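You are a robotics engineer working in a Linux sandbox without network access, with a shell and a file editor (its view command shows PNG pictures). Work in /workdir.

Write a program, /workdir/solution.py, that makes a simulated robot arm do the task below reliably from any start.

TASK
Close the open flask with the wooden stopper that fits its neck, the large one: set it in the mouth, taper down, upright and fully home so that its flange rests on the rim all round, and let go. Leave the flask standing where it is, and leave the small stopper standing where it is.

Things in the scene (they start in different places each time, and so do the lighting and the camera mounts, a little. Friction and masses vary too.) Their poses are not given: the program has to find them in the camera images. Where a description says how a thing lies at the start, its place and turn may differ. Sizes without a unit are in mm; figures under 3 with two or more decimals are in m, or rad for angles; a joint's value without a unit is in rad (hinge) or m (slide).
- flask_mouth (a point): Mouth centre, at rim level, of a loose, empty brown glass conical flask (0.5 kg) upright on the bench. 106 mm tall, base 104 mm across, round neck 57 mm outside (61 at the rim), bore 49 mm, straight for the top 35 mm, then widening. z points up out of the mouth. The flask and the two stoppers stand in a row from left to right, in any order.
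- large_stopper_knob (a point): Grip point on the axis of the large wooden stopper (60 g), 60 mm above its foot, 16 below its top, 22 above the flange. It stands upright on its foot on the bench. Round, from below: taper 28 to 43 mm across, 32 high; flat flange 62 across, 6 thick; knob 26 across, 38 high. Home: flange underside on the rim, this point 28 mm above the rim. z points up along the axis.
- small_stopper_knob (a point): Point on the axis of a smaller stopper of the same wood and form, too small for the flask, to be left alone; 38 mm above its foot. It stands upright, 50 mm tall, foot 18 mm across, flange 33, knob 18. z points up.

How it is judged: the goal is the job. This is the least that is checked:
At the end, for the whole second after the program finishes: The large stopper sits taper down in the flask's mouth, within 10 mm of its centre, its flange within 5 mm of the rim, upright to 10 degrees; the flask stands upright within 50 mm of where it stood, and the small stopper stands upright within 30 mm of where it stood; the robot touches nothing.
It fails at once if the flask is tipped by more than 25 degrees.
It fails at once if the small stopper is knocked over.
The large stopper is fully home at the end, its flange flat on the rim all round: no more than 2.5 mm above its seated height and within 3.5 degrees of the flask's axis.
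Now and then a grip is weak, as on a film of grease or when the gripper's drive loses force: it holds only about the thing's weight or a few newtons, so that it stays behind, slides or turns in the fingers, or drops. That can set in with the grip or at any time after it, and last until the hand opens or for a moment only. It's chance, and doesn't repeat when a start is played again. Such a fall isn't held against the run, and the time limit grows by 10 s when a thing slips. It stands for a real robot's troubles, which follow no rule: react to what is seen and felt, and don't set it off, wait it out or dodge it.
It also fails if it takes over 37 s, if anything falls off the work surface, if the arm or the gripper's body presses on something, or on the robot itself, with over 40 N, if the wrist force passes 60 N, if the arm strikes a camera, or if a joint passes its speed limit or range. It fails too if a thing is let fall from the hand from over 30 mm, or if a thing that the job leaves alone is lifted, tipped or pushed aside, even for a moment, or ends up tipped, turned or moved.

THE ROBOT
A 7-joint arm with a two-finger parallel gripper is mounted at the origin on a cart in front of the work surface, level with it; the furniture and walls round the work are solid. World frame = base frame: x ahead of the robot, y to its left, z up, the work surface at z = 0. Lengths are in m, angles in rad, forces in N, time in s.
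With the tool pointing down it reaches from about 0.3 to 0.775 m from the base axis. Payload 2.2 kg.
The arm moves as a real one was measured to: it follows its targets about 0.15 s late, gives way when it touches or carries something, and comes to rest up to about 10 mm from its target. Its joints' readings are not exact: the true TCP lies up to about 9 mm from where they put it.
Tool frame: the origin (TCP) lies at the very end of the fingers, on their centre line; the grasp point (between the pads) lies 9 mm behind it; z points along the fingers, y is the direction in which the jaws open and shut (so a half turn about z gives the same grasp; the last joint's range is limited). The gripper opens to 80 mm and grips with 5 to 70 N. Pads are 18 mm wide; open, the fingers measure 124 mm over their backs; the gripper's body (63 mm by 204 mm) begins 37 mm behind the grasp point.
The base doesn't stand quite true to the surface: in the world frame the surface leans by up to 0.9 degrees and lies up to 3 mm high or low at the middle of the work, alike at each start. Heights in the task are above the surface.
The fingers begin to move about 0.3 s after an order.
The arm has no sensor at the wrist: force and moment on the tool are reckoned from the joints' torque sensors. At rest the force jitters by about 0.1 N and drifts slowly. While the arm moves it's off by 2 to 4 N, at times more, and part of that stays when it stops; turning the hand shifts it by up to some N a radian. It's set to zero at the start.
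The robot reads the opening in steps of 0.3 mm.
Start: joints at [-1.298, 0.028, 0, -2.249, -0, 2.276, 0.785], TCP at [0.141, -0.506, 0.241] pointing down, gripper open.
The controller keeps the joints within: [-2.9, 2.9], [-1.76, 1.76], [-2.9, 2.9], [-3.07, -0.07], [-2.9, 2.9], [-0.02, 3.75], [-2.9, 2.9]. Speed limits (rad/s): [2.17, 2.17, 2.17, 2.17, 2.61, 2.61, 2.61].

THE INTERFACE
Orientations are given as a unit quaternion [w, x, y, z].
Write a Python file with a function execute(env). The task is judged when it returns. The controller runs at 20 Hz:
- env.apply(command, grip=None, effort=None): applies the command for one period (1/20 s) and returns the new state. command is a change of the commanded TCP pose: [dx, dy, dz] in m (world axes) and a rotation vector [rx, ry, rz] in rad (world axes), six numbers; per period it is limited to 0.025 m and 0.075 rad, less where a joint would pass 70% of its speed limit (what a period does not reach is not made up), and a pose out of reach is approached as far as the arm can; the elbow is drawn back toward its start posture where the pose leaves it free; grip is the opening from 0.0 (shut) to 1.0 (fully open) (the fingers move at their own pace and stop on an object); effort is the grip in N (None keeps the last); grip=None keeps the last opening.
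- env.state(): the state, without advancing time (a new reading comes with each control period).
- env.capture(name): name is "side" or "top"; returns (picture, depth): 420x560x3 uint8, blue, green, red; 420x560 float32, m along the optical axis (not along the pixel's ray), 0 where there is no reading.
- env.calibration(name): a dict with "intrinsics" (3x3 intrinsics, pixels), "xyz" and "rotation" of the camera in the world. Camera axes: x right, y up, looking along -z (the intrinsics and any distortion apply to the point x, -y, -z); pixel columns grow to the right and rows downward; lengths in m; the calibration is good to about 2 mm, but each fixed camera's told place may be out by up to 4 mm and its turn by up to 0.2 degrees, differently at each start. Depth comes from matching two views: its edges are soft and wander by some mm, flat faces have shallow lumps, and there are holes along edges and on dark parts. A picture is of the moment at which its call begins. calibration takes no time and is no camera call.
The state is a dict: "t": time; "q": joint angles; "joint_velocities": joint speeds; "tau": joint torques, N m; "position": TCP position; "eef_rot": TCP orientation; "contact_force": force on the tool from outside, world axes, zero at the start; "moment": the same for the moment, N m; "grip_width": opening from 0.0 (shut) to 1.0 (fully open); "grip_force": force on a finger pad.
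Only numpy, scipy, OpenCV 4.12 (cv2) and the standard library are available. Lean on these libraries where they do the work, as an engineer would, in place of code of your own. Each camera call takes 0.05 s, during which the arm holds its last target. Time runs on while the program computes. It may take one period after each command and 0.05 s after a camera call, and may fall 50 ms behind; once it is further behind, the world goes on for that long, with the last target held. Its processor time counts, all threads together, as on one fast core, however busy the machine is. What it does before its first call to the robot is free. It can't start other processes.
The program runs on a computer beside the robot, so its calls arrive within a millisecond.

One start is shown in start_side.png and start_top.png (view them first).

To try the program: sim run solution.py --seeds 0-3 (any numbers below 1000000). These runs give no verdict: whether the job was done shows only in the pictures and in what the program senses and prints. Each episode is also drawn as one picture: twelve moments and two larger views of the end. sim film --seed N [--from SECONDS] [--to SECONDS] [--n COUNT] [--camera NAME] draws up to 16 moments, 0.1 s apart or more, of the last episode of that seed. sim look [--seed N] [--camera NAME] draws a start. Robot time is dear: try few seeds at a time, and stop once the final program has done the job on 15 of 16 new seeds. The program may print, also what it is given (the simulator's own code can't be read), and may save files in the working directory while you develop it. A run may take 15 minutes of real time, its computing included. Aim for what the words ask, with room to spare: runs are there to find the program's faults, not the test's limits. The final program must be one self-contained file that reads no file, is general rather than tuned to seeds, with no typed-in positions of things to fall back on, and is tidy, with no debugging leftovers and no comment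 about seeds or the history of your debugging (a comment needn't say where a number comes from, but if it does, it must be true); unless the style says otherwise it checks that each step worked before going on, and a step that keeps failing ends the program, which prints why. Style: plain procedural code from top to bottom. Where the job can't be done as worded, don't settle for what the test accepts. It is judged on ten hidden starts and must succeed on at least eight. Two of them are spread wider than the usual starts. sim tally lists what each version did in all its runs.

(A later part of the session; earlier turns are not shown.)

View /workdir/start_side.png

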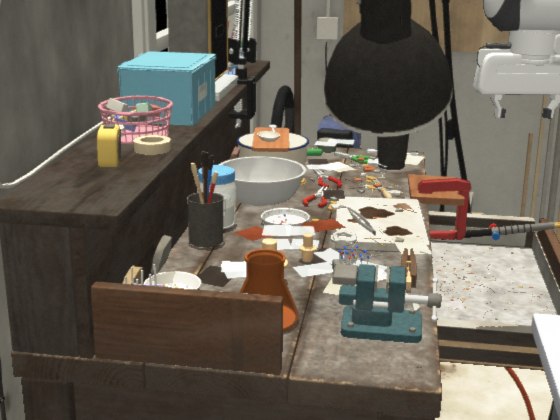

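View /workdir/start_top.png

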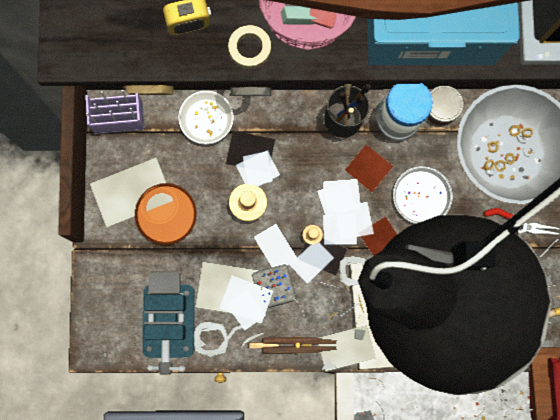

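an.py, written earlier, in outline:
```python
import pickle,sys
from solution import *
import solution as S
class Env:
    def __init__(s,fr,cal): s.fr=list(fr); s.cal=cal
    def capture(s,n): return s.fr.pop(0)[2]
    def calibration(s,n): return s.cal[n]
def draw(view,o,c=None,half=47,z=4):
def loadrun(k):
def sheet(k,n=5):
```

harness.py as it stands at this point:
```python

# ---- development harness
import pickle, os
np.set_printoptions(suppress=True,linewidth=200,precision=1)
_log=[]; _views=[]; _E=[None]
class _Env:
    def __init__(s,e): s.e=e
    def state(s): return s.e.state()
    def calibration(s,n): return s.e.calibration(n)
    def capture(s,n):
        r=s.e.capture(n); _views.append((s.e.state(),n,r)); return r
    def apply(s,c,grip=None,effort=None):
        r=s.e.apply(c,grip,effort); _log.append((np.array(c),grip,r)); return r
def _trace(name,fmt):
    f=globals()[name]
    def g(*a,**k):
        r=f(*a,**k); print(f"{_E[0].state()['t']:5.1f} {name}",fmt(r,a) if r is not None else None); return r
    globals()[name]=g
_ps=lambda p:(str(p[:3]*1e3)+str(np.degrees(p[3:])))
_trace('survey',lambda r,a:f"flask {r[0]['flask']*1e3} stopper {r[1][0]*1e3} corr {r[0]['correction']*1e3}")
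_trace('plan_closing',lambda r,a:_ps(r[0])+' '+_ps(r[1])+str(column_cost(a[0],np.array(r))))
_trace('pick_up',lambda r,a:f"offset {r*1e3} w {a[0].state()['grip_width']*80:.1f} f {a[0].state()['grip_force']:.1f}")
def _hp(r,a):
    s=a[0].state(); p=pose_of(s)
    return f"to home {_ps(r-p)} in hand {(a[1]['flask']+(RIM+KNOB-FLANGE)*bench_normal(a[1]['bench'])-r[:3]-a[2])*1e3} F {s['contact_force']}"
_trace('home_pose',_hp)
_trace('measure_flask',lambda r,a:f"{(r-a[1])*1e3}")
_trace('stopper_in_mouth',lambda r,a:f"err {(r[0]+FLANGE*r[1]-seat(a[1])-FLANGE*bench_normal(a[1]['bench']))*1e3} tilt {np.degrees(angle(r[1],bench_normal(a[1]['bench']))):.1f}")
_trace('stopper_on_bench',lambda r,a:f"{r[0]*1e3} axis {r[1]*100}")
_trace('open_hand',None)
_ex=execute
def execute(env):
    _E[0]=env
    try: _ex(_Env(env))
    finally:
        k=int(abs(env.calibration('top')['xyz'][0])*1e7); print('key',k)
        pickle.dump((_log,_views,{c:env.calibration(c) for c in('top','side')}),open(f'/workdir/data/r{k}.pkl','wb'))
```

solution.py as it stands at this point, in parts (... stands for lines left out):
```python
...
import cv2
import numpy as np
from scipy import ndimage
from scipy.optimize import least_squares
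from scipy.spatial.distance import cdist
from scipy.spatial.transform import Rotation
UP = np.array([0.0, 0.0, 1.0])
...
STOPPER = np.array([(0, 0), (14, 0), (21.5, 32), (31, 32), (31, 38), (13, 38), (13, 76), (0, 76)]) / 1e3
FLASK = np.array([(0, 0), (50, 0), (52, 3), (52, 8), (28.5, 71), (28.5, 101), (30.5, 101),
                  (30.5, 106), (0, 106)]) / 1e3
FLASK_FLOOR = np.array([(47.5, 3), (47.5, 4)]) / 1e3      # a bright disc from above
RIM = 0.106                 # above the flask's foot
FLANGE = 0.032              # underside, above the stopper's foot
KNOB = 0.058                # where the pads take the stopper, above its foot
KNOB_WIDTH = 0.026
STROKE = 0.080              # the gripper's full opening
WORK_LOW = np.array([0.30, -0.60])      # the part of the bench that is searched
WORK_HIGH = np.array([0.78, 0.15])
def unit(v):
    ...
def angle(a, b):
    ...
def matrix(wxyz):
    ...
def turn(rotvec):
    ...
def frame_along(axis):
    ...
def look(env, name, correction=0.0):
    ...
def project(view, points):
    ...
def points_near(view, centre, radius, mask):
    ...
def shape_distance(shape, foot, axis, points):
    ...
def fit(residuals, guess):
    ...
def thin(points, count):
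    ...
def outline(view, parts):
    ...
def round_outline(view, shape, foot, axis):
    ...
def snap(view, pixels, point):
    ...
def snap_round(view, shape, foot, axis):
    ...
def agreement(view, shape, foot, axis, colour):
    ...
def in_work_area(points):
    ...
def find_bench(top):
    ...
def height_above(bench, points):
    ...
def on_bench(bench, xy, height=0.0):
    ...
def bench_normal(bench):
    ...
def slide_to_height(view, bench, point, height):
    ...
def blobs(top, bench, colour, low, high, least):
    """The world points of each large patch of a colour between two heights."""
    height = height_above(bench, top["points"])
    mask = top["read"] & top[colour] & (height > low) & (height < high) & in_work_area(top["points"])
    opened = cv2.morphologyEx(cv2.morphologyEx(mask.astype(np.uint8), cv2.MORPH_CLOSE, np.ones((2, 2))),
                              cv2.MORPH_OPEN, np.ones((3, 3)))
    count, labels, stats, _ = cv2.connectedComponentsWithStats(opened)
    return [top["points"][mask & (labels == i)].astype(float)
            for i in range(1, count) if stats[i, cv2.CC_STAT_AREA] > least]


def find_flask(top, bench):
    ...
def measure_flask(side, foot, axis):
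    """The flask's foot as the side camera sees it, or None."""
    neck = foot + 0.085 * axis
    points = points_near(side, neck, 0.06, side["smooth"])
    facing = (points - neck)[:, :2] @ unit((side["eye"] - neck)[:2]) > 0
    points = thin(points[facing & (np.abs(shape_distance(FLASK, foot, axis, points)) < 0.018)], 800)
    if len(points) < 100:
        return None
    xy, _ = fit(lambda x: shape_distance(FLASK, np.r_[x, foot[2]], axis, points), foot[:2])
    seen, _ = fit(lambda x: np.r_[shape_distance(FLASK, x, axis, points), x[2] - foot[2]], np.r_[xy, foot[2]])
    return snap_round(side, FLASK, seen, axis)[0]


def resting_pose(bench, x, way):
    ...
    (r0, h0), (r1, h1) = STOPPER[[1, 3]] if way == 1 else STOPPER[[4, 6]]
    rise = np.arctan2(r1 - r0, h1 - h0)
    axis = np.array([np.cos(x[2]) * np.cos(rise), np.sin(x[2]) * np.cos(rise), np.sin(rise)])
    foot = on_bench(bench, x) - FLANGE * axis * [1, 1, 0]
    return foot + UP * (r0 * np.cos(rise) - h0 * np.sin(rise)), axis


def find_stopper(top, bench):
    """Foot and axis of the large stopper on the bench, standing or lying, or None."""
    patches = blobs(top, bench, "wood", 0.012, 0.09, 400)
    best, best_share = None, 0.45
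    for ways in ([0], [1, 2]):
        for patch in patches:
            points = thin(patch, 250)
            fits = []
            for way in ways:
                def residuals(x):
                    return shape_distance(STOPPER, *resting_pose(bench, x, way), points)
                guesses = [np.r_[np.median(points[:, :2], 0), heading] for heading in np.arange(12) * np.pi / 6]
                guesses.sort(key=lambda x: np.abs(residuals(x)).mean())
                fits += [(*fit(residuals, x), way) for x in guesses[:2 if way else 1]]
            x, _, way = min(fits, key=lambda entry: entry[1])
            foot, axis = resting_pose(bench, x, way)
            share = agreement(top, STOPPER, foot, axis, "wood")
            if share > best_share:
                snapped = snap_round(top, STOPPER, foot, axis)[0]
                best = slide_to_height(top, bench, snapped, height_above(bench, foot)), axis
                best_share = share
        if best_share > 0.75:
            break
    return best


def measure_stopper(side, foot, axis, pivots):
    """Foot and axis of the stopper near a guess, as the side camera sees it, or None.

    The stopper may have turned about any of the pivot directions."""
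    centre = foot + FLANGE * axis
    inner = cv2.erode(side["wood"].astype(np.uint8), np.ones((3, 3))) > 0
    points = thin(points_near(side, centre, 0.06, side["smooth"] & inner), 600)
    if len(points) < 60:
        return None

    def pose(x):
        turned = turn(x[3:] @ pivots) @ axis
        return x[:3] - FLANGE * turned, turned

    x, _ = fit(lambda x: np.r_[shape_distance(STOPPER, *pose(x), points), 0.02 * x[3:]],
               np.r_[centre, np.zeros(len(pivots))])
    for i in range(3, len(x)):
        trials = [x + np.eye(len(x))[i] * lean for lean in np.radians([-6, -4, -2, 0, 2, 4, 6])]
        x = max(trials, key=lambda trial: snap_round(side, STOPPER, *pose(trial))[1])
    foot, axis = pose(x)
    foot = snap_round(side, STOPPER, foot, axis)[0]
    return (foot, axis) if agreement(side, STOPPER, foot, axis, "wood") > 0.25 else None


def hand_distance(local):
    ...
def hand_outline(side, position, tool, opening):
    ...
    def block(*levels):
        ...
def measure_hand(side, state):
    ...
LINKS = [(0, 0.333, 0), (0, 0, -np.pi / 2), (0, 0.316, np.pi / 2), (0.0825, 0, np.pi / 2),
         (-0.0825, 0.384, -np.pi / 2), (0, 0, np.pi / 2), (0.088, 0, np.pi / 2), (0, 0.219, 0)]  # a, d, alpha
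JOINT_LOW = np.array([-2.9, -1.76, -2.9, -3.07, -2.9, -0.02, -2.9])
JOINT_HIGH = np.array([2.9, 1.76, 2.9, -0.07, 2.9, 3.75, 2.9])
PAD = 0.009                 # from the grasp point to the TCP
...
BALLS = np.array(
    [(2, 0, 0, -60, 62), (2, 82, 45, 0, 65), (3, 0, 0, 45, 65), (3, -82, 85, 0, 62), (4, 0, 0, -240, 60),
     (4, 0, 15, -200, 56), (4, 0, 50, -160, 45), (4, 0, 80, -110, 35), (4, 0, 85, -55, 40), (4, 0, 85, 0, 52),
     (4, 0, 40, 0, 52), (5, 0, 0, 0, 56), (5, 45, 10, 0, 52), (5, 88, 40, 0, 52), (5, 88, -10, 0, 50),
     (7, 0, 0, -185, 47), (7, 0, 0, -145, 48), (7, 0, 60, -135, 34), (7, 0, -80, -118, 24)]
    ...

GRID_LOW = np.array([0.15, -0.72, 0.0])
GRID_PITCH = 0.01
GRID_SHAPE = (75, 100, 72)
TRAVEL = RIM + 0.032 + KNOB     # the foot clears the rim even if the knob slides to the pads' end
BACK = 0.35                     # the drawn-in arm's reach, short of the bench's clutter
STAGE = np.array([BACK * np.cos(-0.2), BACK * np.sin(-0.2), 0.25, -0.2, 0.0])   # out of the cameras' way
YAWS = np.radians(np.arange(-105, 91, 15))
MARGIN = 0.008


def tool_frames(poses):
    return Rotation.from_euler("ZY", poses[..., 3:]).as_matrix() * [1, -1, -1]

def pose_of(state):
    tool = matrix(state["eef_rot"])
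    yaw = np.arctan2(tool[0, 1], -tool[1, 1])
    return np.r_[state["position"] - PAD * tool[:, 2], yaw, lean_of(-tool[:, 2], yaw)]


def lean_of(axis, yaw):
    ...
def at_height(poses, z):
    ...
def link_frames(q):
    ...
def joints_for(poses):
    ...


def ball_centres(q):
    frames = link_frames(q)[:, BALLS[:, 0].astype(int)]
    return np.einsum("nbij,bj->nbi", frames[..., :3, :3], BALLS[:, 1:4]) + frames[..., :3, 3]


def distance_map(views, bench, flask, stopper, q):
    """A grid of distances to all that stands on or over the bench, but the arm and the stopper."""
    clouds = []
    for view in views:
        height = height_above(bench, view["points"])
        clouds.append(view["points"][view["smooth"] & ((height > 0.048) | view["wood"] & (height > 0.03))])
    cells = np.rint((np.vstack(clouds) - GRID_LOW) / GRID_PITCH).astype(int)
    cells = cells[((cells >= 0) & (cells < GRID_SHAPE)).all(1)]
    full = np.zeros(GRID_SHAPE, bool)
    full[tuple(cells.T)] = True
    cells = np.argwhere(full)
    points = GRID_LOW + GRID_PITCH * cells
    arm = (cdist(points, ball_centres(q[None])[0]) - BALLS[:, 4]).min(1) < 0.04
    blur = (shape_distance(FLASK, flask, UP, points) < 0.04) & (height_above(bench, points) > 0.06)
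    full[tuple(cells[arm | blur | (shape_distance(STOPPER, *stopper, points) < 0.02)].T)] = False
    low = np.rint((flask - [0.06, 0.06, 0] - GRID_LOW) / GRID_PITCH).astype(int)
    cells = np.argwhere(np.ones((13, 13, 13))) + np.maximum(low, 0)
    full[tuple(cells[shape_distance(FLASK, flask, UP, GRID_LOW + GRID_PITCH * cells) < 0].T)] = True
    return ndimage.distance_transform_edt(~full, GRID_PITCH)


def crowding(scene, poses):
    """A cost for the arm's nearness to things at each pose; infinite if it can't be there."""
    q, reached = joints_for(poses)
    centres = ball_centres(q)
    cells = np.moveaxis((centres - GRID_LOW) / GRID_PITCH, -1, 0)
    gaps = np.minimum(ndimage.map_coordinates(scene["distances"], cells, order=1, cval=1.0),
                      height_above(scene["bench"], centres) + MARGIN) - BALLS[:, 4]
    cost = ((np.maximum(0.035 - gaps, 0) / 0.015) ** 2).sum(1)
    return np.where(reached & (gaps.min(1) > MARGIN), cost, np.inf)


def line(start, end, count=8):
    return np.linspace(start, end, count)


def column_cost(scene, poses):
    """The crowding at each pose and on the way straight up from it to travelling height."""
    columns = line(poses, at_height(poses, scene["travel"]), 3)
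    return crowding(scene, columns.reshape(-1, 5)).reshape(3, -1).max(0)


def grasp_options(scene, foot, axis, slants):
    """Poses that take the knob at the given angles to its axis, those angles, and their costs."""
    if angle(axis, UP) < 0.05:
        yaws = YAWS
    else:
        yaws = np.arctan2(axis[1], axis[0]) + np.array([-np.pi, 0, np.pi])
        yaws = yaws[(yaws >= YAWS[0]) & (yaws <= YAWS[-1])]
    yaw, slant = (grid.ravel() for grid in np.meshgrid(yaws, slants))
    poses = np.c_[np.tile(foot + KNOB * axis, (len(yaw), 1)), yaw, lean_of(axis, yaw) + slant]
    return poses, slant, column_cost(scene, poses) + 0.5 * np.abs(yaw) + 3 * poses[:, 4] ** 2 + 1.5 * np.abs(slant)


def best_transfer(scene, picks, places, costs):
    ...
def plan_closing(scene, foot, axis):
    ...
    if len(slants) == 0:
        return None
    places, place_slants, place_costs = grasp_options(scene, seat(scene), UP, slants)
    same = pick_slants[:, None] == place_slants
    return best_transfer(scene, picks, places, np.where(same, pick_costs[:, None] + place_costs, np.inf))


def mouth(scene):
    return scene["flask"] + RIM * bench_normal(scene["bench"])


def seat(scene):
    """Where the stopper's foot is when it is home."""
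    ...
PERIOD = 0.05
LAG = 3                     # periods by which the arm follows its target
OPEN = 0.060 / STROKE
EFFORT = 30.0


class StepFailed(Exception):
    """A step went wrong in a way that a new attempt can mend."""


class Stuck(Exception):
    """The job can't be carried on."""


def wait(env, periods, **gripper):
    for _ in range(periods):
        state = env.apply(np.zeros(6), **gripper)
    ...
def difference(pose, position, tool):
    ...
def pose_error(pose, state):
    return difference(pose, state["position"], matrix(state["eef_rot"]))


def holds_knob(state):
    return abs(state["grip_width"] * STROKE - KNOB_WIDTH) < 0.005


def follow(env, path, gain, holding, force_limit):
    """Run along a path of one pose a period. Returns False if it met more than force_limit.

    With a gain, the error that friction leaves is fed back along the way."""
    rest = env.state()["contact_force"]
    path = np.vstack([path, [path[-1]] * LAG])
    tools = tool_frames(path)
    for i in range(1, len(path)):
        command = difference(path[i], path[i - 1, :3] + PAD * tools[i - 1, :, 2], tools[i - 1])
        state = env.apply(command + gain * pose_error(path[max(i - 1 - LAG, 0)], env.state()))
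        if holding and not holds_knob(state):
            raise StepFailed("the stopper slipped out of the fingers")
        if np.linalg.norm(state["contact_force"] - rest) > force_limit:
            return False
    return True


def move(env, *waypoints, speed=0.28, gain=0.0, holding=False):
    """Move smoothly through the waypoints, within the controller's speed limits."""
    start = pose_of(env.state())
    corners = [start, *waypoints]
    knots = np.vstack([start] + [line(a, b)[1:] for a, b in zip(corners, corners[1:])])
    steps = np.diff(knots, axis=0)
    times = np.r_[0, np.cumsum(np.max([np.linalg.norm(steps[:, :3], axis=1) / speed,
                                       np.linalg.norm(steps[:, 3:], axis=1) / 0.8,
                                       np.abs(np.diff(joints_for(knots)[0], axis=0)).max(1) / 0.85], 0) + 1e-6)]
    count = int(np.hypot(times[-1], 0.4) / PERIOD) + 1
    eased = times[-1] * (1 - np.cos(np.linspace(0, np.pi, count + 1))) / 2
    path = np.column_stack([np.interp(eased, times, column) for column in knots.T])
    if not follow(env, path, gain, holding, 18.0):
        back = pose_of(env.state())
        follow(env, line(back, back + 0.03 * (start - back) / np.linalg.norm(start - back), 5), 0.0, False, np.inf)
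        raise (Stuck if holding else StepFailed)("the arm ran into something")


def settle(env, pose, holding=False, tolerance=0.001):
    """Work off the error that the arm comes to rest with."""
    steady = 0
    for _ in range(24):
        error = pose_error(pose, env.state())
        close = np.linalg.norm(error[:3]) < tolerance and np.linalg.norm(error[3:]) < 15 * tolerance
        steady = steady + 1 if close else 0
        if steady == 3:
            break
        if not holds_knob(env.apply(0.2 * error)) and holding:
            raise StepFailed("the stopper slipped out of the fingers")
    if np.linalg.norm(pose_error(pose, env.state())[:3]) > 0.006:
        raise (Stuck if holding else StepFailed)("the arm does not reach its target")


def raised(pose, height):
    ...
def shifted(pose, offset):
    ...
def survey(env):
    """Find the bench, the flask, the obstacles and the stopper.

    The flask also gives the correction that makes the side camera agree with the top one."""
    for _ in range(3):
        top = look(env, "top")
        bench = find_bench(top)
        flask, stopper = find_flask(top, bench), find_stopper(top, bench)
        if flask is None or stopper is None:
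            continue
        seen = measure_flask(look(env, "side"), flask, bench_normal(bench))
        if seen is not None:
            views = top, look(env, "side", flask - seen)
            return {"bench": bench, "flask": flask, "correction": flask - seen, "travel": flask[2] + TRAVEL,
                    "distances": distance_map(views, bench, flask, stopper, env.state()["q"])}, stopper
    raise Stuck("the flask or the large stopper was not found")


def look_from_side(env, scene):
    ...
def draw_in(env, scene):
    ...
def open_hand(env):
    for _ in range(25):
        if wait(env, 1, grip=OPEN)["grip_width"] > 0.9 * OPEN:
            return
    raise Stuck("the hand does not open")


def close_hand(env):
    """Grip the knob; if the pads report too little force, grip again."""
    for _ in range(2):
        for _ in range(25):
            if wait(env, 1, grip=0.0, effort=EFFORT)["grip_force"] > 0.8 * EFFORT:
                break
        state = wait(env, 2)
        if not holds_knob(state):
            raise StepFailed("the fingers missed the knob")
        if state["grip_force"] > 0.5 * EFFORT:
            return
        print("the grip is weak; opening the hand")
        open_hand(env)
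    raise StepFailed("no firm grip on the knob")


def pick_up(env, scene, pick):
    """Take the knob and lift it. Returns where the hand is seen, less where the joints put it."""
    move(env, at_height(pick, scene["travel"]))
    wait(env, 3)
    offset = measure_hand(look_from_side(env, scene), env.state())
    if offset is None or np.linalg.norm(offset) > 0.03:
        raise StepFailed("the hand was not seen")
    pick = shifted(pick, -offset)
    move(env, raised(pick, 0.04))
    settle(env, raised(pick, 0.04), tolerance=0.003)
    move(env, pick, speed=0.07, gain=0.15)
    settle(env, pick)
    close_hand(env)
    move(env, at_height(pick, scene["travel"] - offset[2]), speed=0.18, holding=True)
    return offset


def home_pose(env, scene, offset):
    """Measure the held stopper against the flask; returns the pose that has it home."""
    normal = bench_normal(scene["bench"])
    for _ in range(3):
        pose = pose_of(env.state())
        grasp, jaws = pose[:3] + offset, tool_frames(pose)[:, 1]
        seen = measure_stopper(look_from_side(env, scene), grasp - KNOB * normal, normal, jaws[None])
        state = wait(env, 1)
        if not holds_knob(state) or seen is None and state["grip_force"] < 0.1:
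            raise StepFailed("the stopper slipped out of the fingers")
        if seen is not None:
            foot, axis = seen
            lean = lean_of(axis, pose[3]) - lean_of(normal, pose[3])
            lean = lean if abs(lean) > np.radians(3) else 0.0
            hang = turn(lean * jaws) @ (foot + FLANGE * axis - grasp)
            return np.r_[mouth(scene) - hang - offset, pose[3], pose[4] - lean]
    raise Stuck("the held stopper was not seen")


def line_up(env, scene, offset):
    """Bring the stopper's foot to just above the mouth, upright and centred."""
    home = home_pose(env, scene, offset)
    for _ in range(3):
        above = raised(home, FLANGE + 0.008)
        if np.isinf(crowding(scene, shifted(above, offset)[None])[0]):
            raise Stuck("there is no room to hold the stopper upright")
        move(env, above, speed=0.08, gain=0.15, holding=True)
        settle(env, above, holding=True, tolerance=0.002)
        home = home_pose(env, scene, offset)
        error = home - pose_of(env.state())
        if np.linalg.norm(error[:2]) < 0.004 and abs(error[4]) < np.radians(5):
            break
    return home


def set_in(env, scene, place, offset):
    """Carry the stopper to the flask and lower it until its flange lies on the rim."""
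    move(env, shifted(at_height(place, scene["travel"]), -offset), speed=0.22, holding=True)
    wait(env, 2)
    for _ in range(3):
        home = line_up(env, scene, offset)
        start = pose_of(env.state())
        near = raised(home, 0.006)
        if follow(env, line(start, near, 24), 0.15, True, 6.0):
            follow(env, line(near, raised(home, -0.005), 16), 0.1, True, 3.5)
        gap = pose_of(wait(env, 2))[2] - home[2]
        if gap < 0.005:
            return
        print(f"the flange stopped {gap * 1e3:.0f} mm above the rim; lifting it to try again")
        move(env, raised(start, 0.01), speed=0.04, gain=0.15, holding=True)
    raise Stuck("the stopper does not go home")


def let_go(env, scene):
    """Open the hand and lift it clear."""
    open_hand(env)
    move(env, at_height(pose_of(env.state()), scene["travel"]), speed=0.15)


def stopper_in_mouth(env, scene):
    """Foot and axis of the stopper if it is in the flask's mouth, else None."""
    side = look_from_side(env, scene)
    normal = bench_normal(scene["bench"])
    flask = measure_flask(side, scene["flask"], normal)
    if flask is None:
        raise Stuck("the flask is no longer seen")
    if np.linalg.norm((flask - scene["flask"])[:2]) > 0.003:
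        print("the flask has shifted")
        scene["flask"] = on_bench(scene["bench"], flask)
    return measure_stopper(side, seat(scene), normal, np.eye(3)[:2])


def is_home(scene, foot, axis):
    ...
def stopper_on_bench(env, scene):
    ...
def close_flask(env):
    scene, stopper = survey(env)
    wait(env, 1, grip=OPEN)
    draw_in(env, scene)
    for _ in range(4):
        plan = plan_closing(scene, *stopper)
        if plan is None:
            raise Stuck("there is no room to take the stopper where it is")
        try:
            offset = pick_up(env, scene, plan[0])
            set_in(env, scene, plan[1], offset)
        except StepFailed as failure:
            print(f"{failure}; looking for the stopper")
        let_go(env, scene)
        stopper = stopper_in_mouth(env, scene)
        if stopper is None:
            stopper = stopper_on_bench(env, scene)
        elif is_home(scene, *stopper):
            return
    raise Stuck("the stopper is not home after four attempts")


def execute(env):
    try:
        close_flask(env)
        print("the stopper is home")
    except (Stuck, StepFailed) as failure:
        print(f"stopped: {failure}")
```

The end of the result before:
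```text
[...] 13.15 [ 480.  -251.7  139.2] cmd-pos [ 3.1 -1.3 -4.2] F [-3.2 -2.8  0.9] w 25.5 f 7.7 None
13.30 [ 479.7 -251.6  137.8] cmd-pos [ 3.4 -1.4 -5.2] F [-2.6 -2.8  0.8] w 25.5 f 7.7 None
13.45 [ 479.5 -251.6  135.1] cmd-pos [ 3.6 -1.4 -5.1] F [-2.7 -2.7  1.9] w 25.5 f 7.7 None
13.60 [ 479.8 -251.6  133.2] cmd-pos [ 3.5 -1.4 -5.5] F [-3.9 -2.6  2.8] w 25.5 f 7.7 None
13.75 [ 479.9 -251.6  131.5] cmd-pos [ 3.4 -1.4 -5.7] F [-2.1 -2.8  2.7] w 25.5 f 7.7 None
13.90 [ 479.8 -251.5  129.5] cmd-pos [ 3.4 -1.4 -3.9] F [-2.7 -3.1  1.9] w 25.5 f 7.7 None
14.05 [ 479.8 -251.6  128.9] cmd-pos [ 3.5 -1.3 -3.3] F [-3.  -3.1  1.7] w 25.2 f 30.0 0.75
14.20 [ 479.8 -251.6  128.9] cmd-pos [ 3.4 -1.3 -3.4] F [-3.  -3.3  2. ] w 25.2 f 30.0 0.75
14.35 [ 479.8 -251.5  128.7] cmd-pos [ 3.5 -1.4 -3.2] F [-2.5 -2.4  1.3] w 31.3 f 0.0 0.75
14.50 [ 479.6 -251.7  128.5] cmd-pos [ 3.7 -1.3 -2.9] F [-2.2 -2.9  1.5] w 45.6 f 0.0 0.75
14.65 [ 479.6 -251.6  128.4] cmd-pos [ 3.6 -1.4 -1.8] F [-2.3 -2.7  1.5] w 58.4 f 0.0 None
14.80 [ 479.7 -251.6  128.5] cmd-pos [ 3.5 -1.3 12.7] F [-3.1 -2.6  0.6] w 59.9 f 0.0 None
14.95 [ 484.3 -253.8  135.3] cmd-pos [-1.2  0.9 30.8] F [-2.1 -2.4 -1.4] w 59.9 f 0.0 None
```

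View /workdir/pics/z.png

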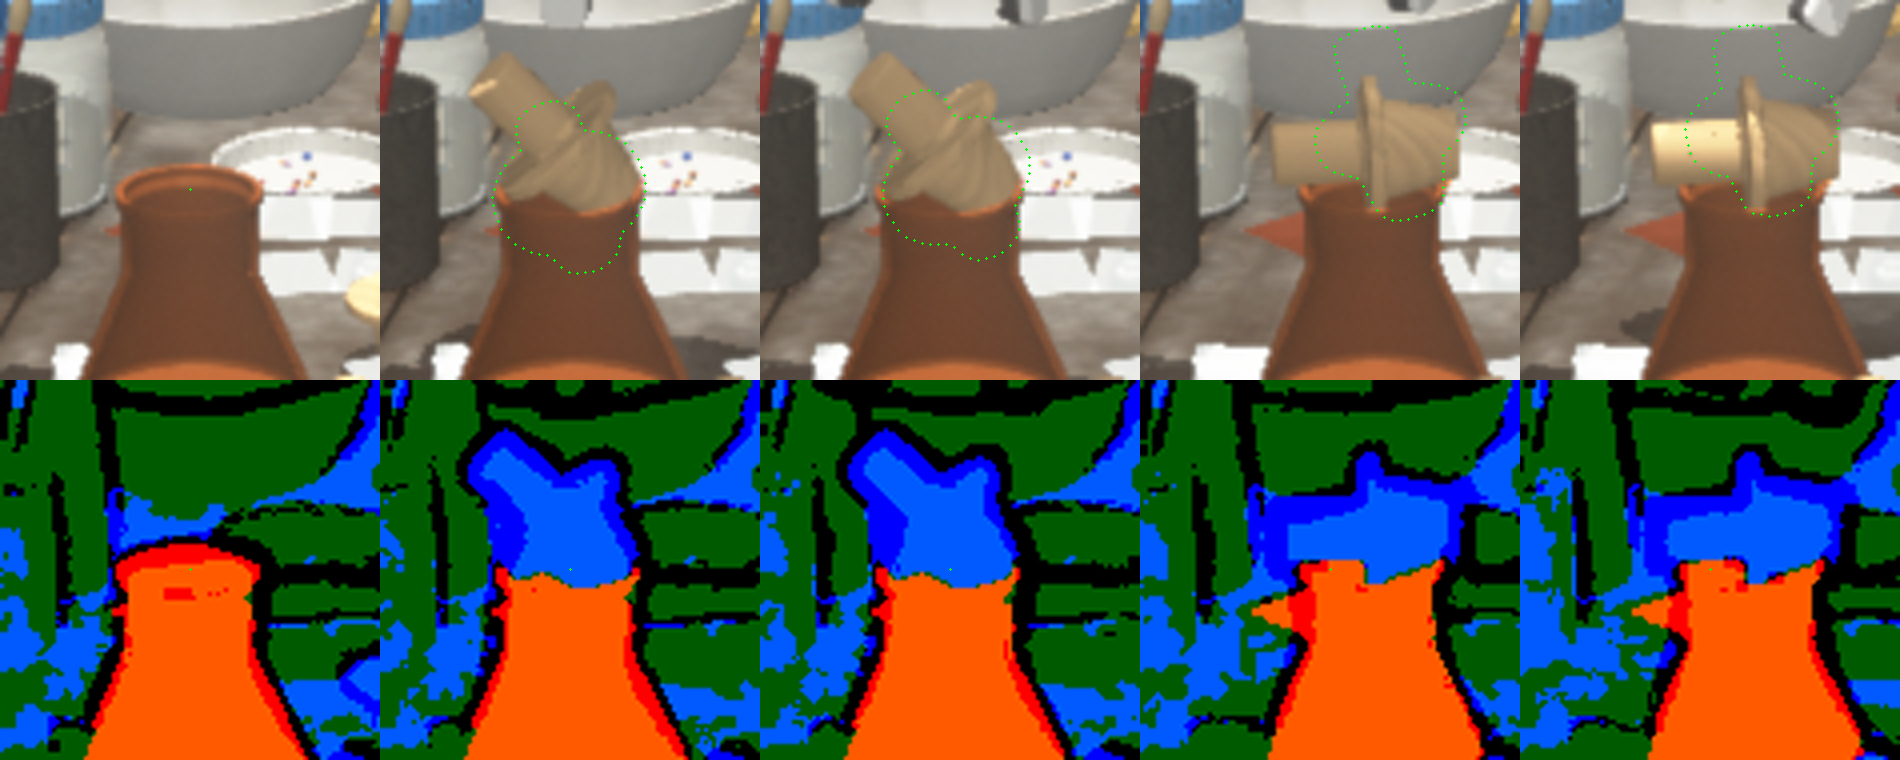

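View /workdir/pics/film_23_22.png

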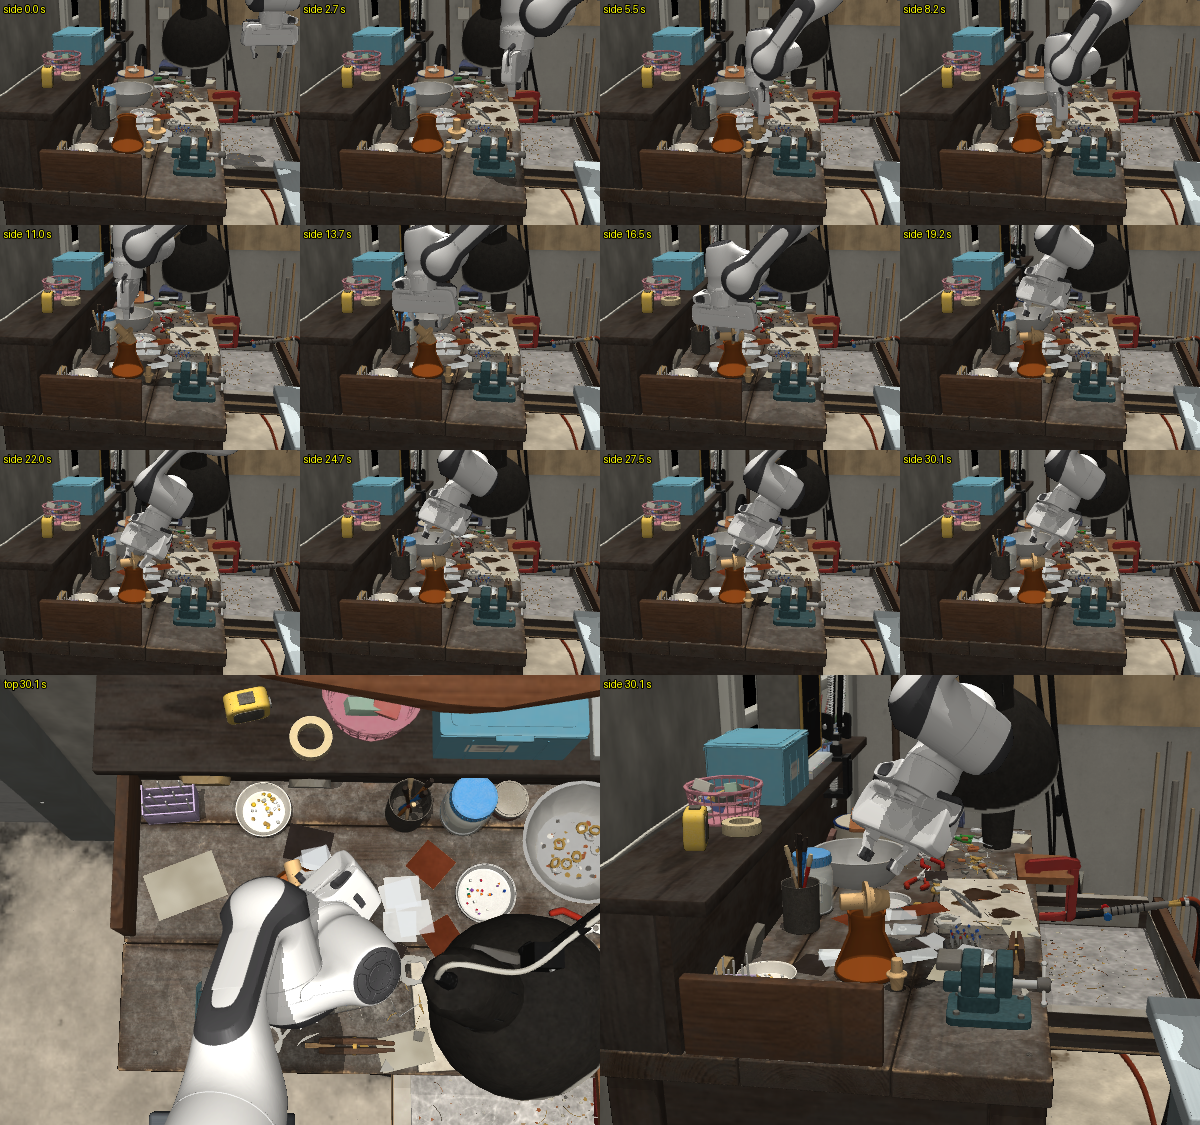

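```bash
cd /workdir; python3 - <<'E'
s=open('solution.py').read()
def rep(a,b):
    global s
    assert s.count(a)==1,a
    s=s.replace(a,b)
def between(a,b,new):
    global s
    i=s.index(a); j=s.index(b,i); s=s[:i]+new+s[j:]
rep('points = points_near(side, neck, 0.06, side["smooth"])','points = points_near(side, neck, 0.06, side["smooth"] & ~side["wood"])')
between('def find_stopper(','def measure_stopper(','''def fit_resting(bench, points, ways):
    """Foot and axis of the stopper that rests on the bench and fits the points best."""
    fits = []
    for way in ways:
        def residuals(x):
            return shape_distance(STOPPER, *resting_pose(bench, x, way), points)
        guesses = [np.r_[np.median(points[:, :2], 0), heading] for heading in np.arange(12) * np.pi / 6]
        guesses.sort(key=lambda x: np.abs(residuals(x)).mean())
        fits += [(*fit(residuals, x), way) for x in guesses[:2 if way else 1]]
    x, _, way = min(fits, key=lambda entry: entry[1])
    return resting_pose(bench, x, way)


def fit_free(points):
    """Foot and axis of the stopper that fits the points best, however it is turned."""
    def pose(x):
        return x[:3] - FLANGE * unit(x[3:]), unit(x[3:])

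    def residuals(x):
        return np.r_[shape_distance(STOPPER, *pose(x), points), 0.01 * (x[3:] @ x[3:] - 1)]

    centre = points.mean(0) - 0.008 * UP
    guesses = [np.r_[centre, axis] for axis in Rotation.create_group("I").apply(unit([1, 2, 4])) if axis[2] > -0.6]
    guesses.sort(key=lambda x: np.abs(residuals(x)).mean())
    return pose(min((fit(residuals, x) for x in guesses[:10]), key=lambda entry: entry[1])[0])


def find_stopper(top, bench, side=None):
    """Foot and axis of the large stopper, or None.

    It is sought standing, then lying, then (given a side view too) propped up in any way."""
    def propped(patch):
        beside = points_near(side, patch.mean(0), 0.06, side["smooth"] & side["wood"])
        return fit_free(np.vstack([thin(patch, 200), thin(beside[height_above(bench, beside) > 0.012], 200)]))

    fitters = [lambda patch: fit_resting(bench, thin(patch, 250), [0]),
               lambda patch: fit_resting(bench, thin(patch, 250), [1, 2])]
    patches = blobs(top, bench, "wood", 0.012, 0.09 if side is None else 0.19, 400)
    best, best_share = None, 0.45
    for fitter in fitters if side is None else fitters + [propped]:
        for patch in patches:
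            foot, axis = fitter(patch)
            share = agreement(top, STOPPER, foot, axis, "wood")
            if share > best_share + 0.03:
                snapped = snap_round(top, STOPPER, foot, axis)[0]
                best = slide_to_height(top, bench, snapped, height_above(bench, foot)), axis
                best_share = share
        if best_share > 0.72:
            break
    return best


''')
rep("YAWS = np.radians(np.arange(-105, 91, 15))","YAWS = np.radians(np.arange(-135, 181, 15))")
rep("    yaw = np.arctan2(tool[0, 1], -tool[1, 1])\n","    yaw = (np.arctan2(tool[0, 1], -tool[1, 1]) - YAWS[0] + 0.3) % (2 * np.pi) + YAWS[0] - 0.3\n")
rep('''def distance_map(views, bench, flask, stopper, q):''','''def distance_map(top, side, bench, flask, stopper, q):''')
between("    clouds = []\n","    cells = np.rint((np.vstack",'''    height = height_above(bench, top["points"])
    clouds = [top["points"][top["smooth"] & ((height > 0.048) | top["wood"] & (height > 0.035))],
              side["points"][side["smooth"] & (height_above(bench, side["points"]) > 0.13)]]
''')
rep('''    full = np.zeros(GRID_SHAPE, bool)
    full[tuple(cells.T)] = True
''','''    hits = np.bincount(np.ravel_multi_index(cells.T, GRID_SHAPE), minlength=np.prod(GRID_SHAPE))
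    full = hits.reshape(GRID_SHAPE) >= 3
''')
rep('''            views = top, look(env, "side", flask - seen)
            return {"bench": bench, "flask": flask, "correction": flask - seen, "travel": flask[2] + TRAVEL,
                    "distances": distance_map(views, bench, flask, stopper, env.state()["q"])}, stopper
''','''            side = look(env, "side", flask - seen)
            return {"bench": bench, "flask": flask, "correction": flask - seen, "travel": flask[2] + TRAVEL,
                    "stand": stopper[0],
                    "distances": distance_map(top, side, bench, flask, stopper, env.state()["q"])}, stopper
''')
between('def crowding(','def line(','''def room(scene, points):
    """The distance of points from the nearest obstacle."""
    cells = np.moveaxis((points - GRID_LOW) / GRID_PITCH, -1, 0)
    return ndimage.map_coordinates(scene["distances"], cells, order=1, cval=1.0)


def crowding(scene, poses):
    """A cost for the arm's nearness to things at each pose; infinite if it can't be there."""
    q, reached = joints_for(poses)
    centres = ball_centres(q)
    gaps = np.minimum(room(scene, centres), height_above(scene["bench"], centres) + MARGIN) - BALLS[:, 4]
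    cost = ((np.maximum(0.035 - gaps, 0) / 0.015) ** 2).sum(1)
    return np.where(reached & (gaps.min(1) > MARGIN), cost, np.inf)


''')
between('def column_cost(','def mouth(','''def pose_costs(scene, poses):
    """The crowding from each pose straight up to travelling height, plus its awkwardness."""
    columns = line(poses, at_height(poses, scene["travel"]), 3)
    crowded = crowding(scene, columns.reshape(-1, 5)).reshape(3, -1).max(0)
    return crowded + 0.5 * np.abs(poses[:, 3]) + 3 * poses[:, 4] ** 2


def grasp_options(scene, foot, axis, slants):
    """The clear poses that hold the knob at one of the given angles to its axis.

    Returns the poses, their angles and their costs."""
    if angle(axis, UP) < 0.1:
        yaws = YAWS
    else:
        yaws = np.arctan2(axis[1], axis[0]) + np.pi * np.arange(-1, 3)
        yaws = yaws[(yaws >= YAWS[0]) & (yaws <= YAWS[-1])]
    yaw, slant = (grid.ravel() for grid in np.meshgrid(yaws, slants))
    poses = np.c_[np.tile(foot + KNOB * axis, (len(yaw), 1)), yaw, lean_of(axis, yaw) + slant]
    costs = pose_costs(scene, poses) + 1.5 * np.abs(slant)
    clear = np.isfinite(costs)
    return poses[clear], slant[clear], costs[clear]


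def pick_options(scene, foot, axis):
    widest = 36 if angle(axis, UP) < 0.3 else 96
    return grasp_options(scene, foot, axis, np.radians(np.arange(-widest, widest + 1, 12)))


def best_transfer(scene, pick_choice, place_choice):
    """The cheapest pick and place at the same angle to the knob with clear ways between, or None."""
    (picks, pick_slants, pick_costs), (places, place_slants, place_costs) = pick_choice, place_choice
    costs = pick_costs[:, None] + place_costs + 0.6 * np.abs(picks[:, None, 3] - places[:, 3])
    costs[np.abs(pick_slants[:, None] - place_slants) > 1e-6] = np.inf
    best, best_cost = None, np.inf
    for index in np.argsort(costs, axis=None)[:20]:
        i, j = np.unravel_index(index, costs.shape)
        if costs[i, j] >= best_cost:
            break
        over_pick, over_place = at_height([picks[i], places[j]], scene["travel"])
        ways = np.vstack([line(STAGE, over_pick), line(over_pick, over_place), line(over_place, STAGE)])
        cost = max(costs[i, j], crowding(scene, ways).max())
        if cost < best_cost:
            best, best_cost = (picks[i], places[j]), cost
    return best


def plan_closing(scene, foot, axis):
    """A pose to take the stopper and one to set it in the flask, or None."""
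    picks = pick_options(scene, foot, axis)
    if len(picks[0]) == 0:
        return None
    return best_transfer(scene, picks, grasp_options(scene, seat(scene), UP, np.unique(picks[1])))


def plan_turning(scene, foot, axis):
    """For a stopper that can't go straight into the flask: poses to take it and to lay it
    down near where it first stood, standing or knob up, so that it then can. Or None."""
    picks = pick_options(scene, foot, axis)
    if len(picks[0]) == 0:
        return None
    spots = np.array([on_bench(scene["bench"], scene["stand"][:2] + 0.05 * step)
                      for step in np.mgrid[-1:2, -1:2].reshape(2, -1).T])
    spaces = np.min([room(scene, spots + height * UP) for height in (0.05, 0.12, 0.2, 0.28)], 0)
    yaw, slant = (grid.ravel() for grid in np.meshgrid(YAWS[::2], np.unique(picks[1])))
    for spot in spots[np.argsort(-spaces)[:2]]:
        for way in (0, 1):
            headings = np.where(slant < 0, yaw, yaw + np.pi)
            rests = np.array([resting_pose(scene["bench"], np.r_[spot[:2], h], way) for h in headings])
            leans = lean_of(rests[:, 1].T, yaw)
            places = np.c_[rests[:, 0] + KNOB * rests[:, 1], yaw, leans + slant]
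            costs = pose_costs(scene, places)
            for _ in range(4):
                plan = best_transfer(scene, picks, (places, slant, costs))
                if plan is None:
                    break
                chosen = (places == plan[1]).all(1).argmax()
                if plan_closing(scene, *rests[chosen]) is not None:
                    return plan
                costs[headings == headings[chosen]] = np.inf
    return None


''')
rep("np.linalg.norm(steps[:, 3:], axis=1) / 0.8,","np.linalg.norm(steps[:, 3:], axis=1) / 0.9,")
rep(".max(1) / 0.85], 0)",".max(1) / 0.9], 0)")
rep('''class Stuck(''','''class WeakGrip(Exception):
    """The pads have lost most of their force."""


class Stuck(''')
rep('''def follow(env, path, gain, holding, force_limit):''','''def check_held(state):
    if not holds_knob(state):
        raise StepFailed("the stopper slipped out of the fingers")


def check_firm(state):
    check_held(state)
    if state["grip_force"] < 0.5 * EFFORT:
        raise WeakGrip


def follow(env, path, gain, check, force_limit):''')
rep('''    With a gain, the error that friction leaves is fed back along the way."""''','''    With a gain, the error that friction leaves is fed back along the way. With the stopper
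    in hand, check is called on every state."""''')
rep('''        if holding and not holds_knob(state):
            raise StepFailed("the stopper slipped out of the fingers")
''','''        if check:
            check(state)
''')
rep("gain=0.0, holding=False):","gain=0.0, check=None):")
rep("gain, holding, 18.0)","gain, check, 18.0)")
rep("0.0, False, np.inf)","0.0, None, np.inf)")
s=s.replace("(Stuck if holding else StepFailed)","(Stuck if check else StepFailed)")
rep("def settle(env, pose, holding=False, tolerance=0.001)","def settle(env, pose, tolerance, check=None)")
rep('''        if not holds_knob(env.apply(0.2 * error)) and holding:
            raise StepFailed("the stopper slipped out of the fingers")
''','''        state = env.apply(0.2 * error)
        if check:
            check(state)
''')
rep("15 * tolerance","10 * tolerance")
between('def close_hand(','def home_pose(','''def close_hand(env):
    for _ in range(25):
        if wait(env, 1, grip=0.0, effort=EFFORT)["grip_force"] > 0.8 * EFFORT:
            break
    if not holds_knob(wait(env, 2)):
        raise StepFailed("the fingers missed the knob")


def pick_up(env, scene, pick):
    """Take the knob and lift it. Returns where the hand is seen, less where the joints put it."""
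    move(env, at_height(pick, scene["travel"]))
    wait(env, 3)
    offset = measure_hand(look_from_side(env, scene), env.state())
    if offset is None or np.linalg.norm(offset) > 0.03:
        raise StepFailed("the hand was not seen")
    pick = shifted(pick, -offset)
    move(env, raised(pick, 0.04), speed=0.2)
    settle(env, raised(pick, 0.04), 0.004)
    move(env, pick, speed=0.06, gain=0.05)
    settle(env, pick, 0.0015)
    close_hand(env)
    try:
        move(env, at_height(pick, scene["travel"] - offset[2]), speed=0.16, check=check_firm)
    except WeakGrip:
        wait(env, LAG)
        move(env, pick, speed=0.12, check=check_held)
        raise StepFailed("the grip went weak, so the stopper was put back") from None
    return offset


''')
rep('''        if not holds_knob(state) or seen is None and state["grip_force"] < 0.1:
            raise StepFailed("the stopper slipped out of the fingers")
''','''        check_held(state)
        if seen is None and state["grip_force"] < 0.1:
            raise StepFailed("the hand is empty")
''')
rep("settle(env, above, holding=True, tolerance=0.002)","settle(env, above, 0.002, check_held)")
s=s.replace("holding=True","check=check_held").replace("0.15, True, 6.0","0.15, check_held, 6.0").replace("0.1, True, 3.5","0.1, check_held, 3.5")
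rep('''def let_go(''','''def lay_down(env, scene, place, offset):
    """Carry the stopper to a place on the bench and lower it until it touches."""
    place = shifted(place, -offset)
    move(env, at_height(place, scene["travel"]), speed=0.22, check=check_held)
    move(env, raised(place, 0.015), speed=0.14, check=check_held)
    follow(env, line(pose_of(env.state()), raised(place, -0.003), 14), 0.1, check_held, 4.0)


def let_go(''')
between('def stopper_in_mouth(','def execute(','''def is_home(scene, stopper):
    if stopper is None:
        return False
    foot, axis = stopper
    error = foot + FLANGE * axis - mouth(scene)
    upright = angle(axis, bench_normal(scene["bench"])) < np.radians(6)
    return upright and np.linalg.norm(error[:2]) < 0.007 and abs(error[2]) < 0.003


def seen_home(env, scene):
    return is_home(scene, measure_stopper(look_from_side(env, scene), seat(scene), UP, np.eye(3)[:2]))


def look_again(env, scene):
    """Draw the arm back, check the flask, and find the stopper once it lies still."""
    move(env, STAGE)
    side = look_from_side(env, scene)
    flask = measure_flask(side, scene["flask"], bench_normal(scene["bench"]))
    if flask is None:
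        raise Stuck("the flask is no longer seen")
    if np.linalg.norm((flask - scene["flask"])[:2]) > 0.003:
        print("the flask has shifted")
        scene["flask"] = on_bench(scene["bench"], flask)
    last = None
    for _ in range(10):
        stopper = find_stopper(look(env, "top"), scene["bench"], side)
        if stopper is not None and last is not None and np.linalg.norm(stopper[0] - last[0]) < 0.003:
            return stopper
        last = stopper
        side = look_from_side(env, scene)
    raise Stuck("the stopper was not found at rest")


def close_flask(env):
    scene, stopper = survey(env)
    wait(env, 1, grip=OPEN)
    draw_in(env, scene)
    for _ in range(5):
        plan, put = plan_closing(scene, *stopper), set_in
        if plan is None:
            print("the stopper lies awkwardly; turning it first")
            plan, put = plan_turning(scene, *stopper), lay_down
        if plan is None:
            raise Stuck("there is no room to take the stopper where it is")
        try:
            offset = pick_up(env, scene, plan[0])
            put(env, scene, plan[1], offset)
        except StepFailed as failure:
            print(failure)
        let_go(env, scene)
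        if seen_home(env, scene):
            return
        stopper = look_again(env, scene)
        if is_home(scene, stopper) or seen_home(env, scene):
            return
    raise Stuck("the stopper is not home after five attempts")


''')
open('solution.py','w').write(s)
h=open('harness.py').read()
h=h.replace("column_cost","pose_costs").replace("'stopper_on_bench'","'look_again'").replace("_trace('open_hand',None)","_trace('open_hand',None)\n_trace('plan_turning',lambda r,a:_ps(r[0])+' '+_ps(r[1]))")
h='\n'.join(l for l in h.split('\n') if 'stopper_in_mouth' not in l and "_trace('measure_flask" not in l)
h=h.replace("_ex=execute","""_ih=is_home
def is_home(sc,r):
    if r is not None: print(f"{_E[0].state()['t']:5.1f} is_home err {(r[0]+FLANGE*r[1]-mouth(sc))*1e3} tilt {np.degrees(angle(r[1],bench_normal(sc['bench']))):.1f}")
    return _ih(sc,r)
_pc=plan_closing
_ex=execute""")
open('harness.py','w').write(h)
E
cat > feas.py <<'E'
from an import *
import glob,time
rng=np.random.default_rng(0); res={1:[],2:[]}
for f in sorted(glob.glob('data/r*.pkl')):
    log,scene,st,V,s0=loadrun(f[6:-4])
    t=time.process_time(); p=plan_closing(scene,*st); print(f,np.degrees(p[0][3:]),np.degrees(p[1][3:]),round(time.process_time()-t,2))
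    for way in (1,2):
      for _ in range(8):
        while 1:
            xy=st[0][:2]+rng.random()*.7*(scene['flask']-st[0])[:2]+rng.normal(0,.035,2); h=rng.uniform(-np.pi,np.pi)
            if np.linalg.norm(xy-scene['flask'][:2])>.085 and xy[0]<.68 and xy[1]<.03: break
        foot,ax=resting_pose(scene['bench'],np.r_[xy,h],way); t=time.process_time(); p=plan_closing(scene,foot,ax)
        q=p or plan_turning(scene,foot,ax)
        res[way].append((p is not None,q is not None,len(pick_options(scene,foot,ax)[0])>0,time.process_time()-t))
for w in res:
    r=np.array(res[w],float); print(w,r[:,:3].mean(0)*100,r[:,3].max())
E
OMP_NUM_THREADS=1 python3 feas.py
```

```text
data/r3287497.pkl [ 0.  11.9] [ 0. 12.] 0.17
data/r3298569.pkl [-30.    0.1] [-30.   0.] 0.09
data/r3318263.pkl [-30.    0.3] [-30.   0.] 0.09
data/r3322280.pkl [-90.   12.4] [ 0. 12.] 0.09
data/r3354724.pkl [ 0.  -0.1] [0. 0.] 0.13
data/r3370104.pkl [30.  -0.1] [30.  0.] 0.17
data/r3384921.pkl [30. 24.] [30. 24.] 0.2
data/r3422891.pkl [ 0.  -0.1] [0. 0.] 0.17
data/r3516352.pkl [0. 0.] [0. 0.] 0.09
data/r3524730.pkl [-30.   0.] [-30.   0.] 0.09
data/r3536081.pkl [-15.   -0.2] [0. 0.] 0.09
data/r3542571.pkl [30.  -0.1] [30.  0.] 0.11
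data/r3571425.pkl [15.  -0.2] [0. 0.] 0.09
data/r3598022.pkl [15. -0.] [15.  0.] 0.09
1 [64.3 67.  67.9] 0.8901134590000002
2 [16.1 27.7 28.6] 0.46698150799999993
```

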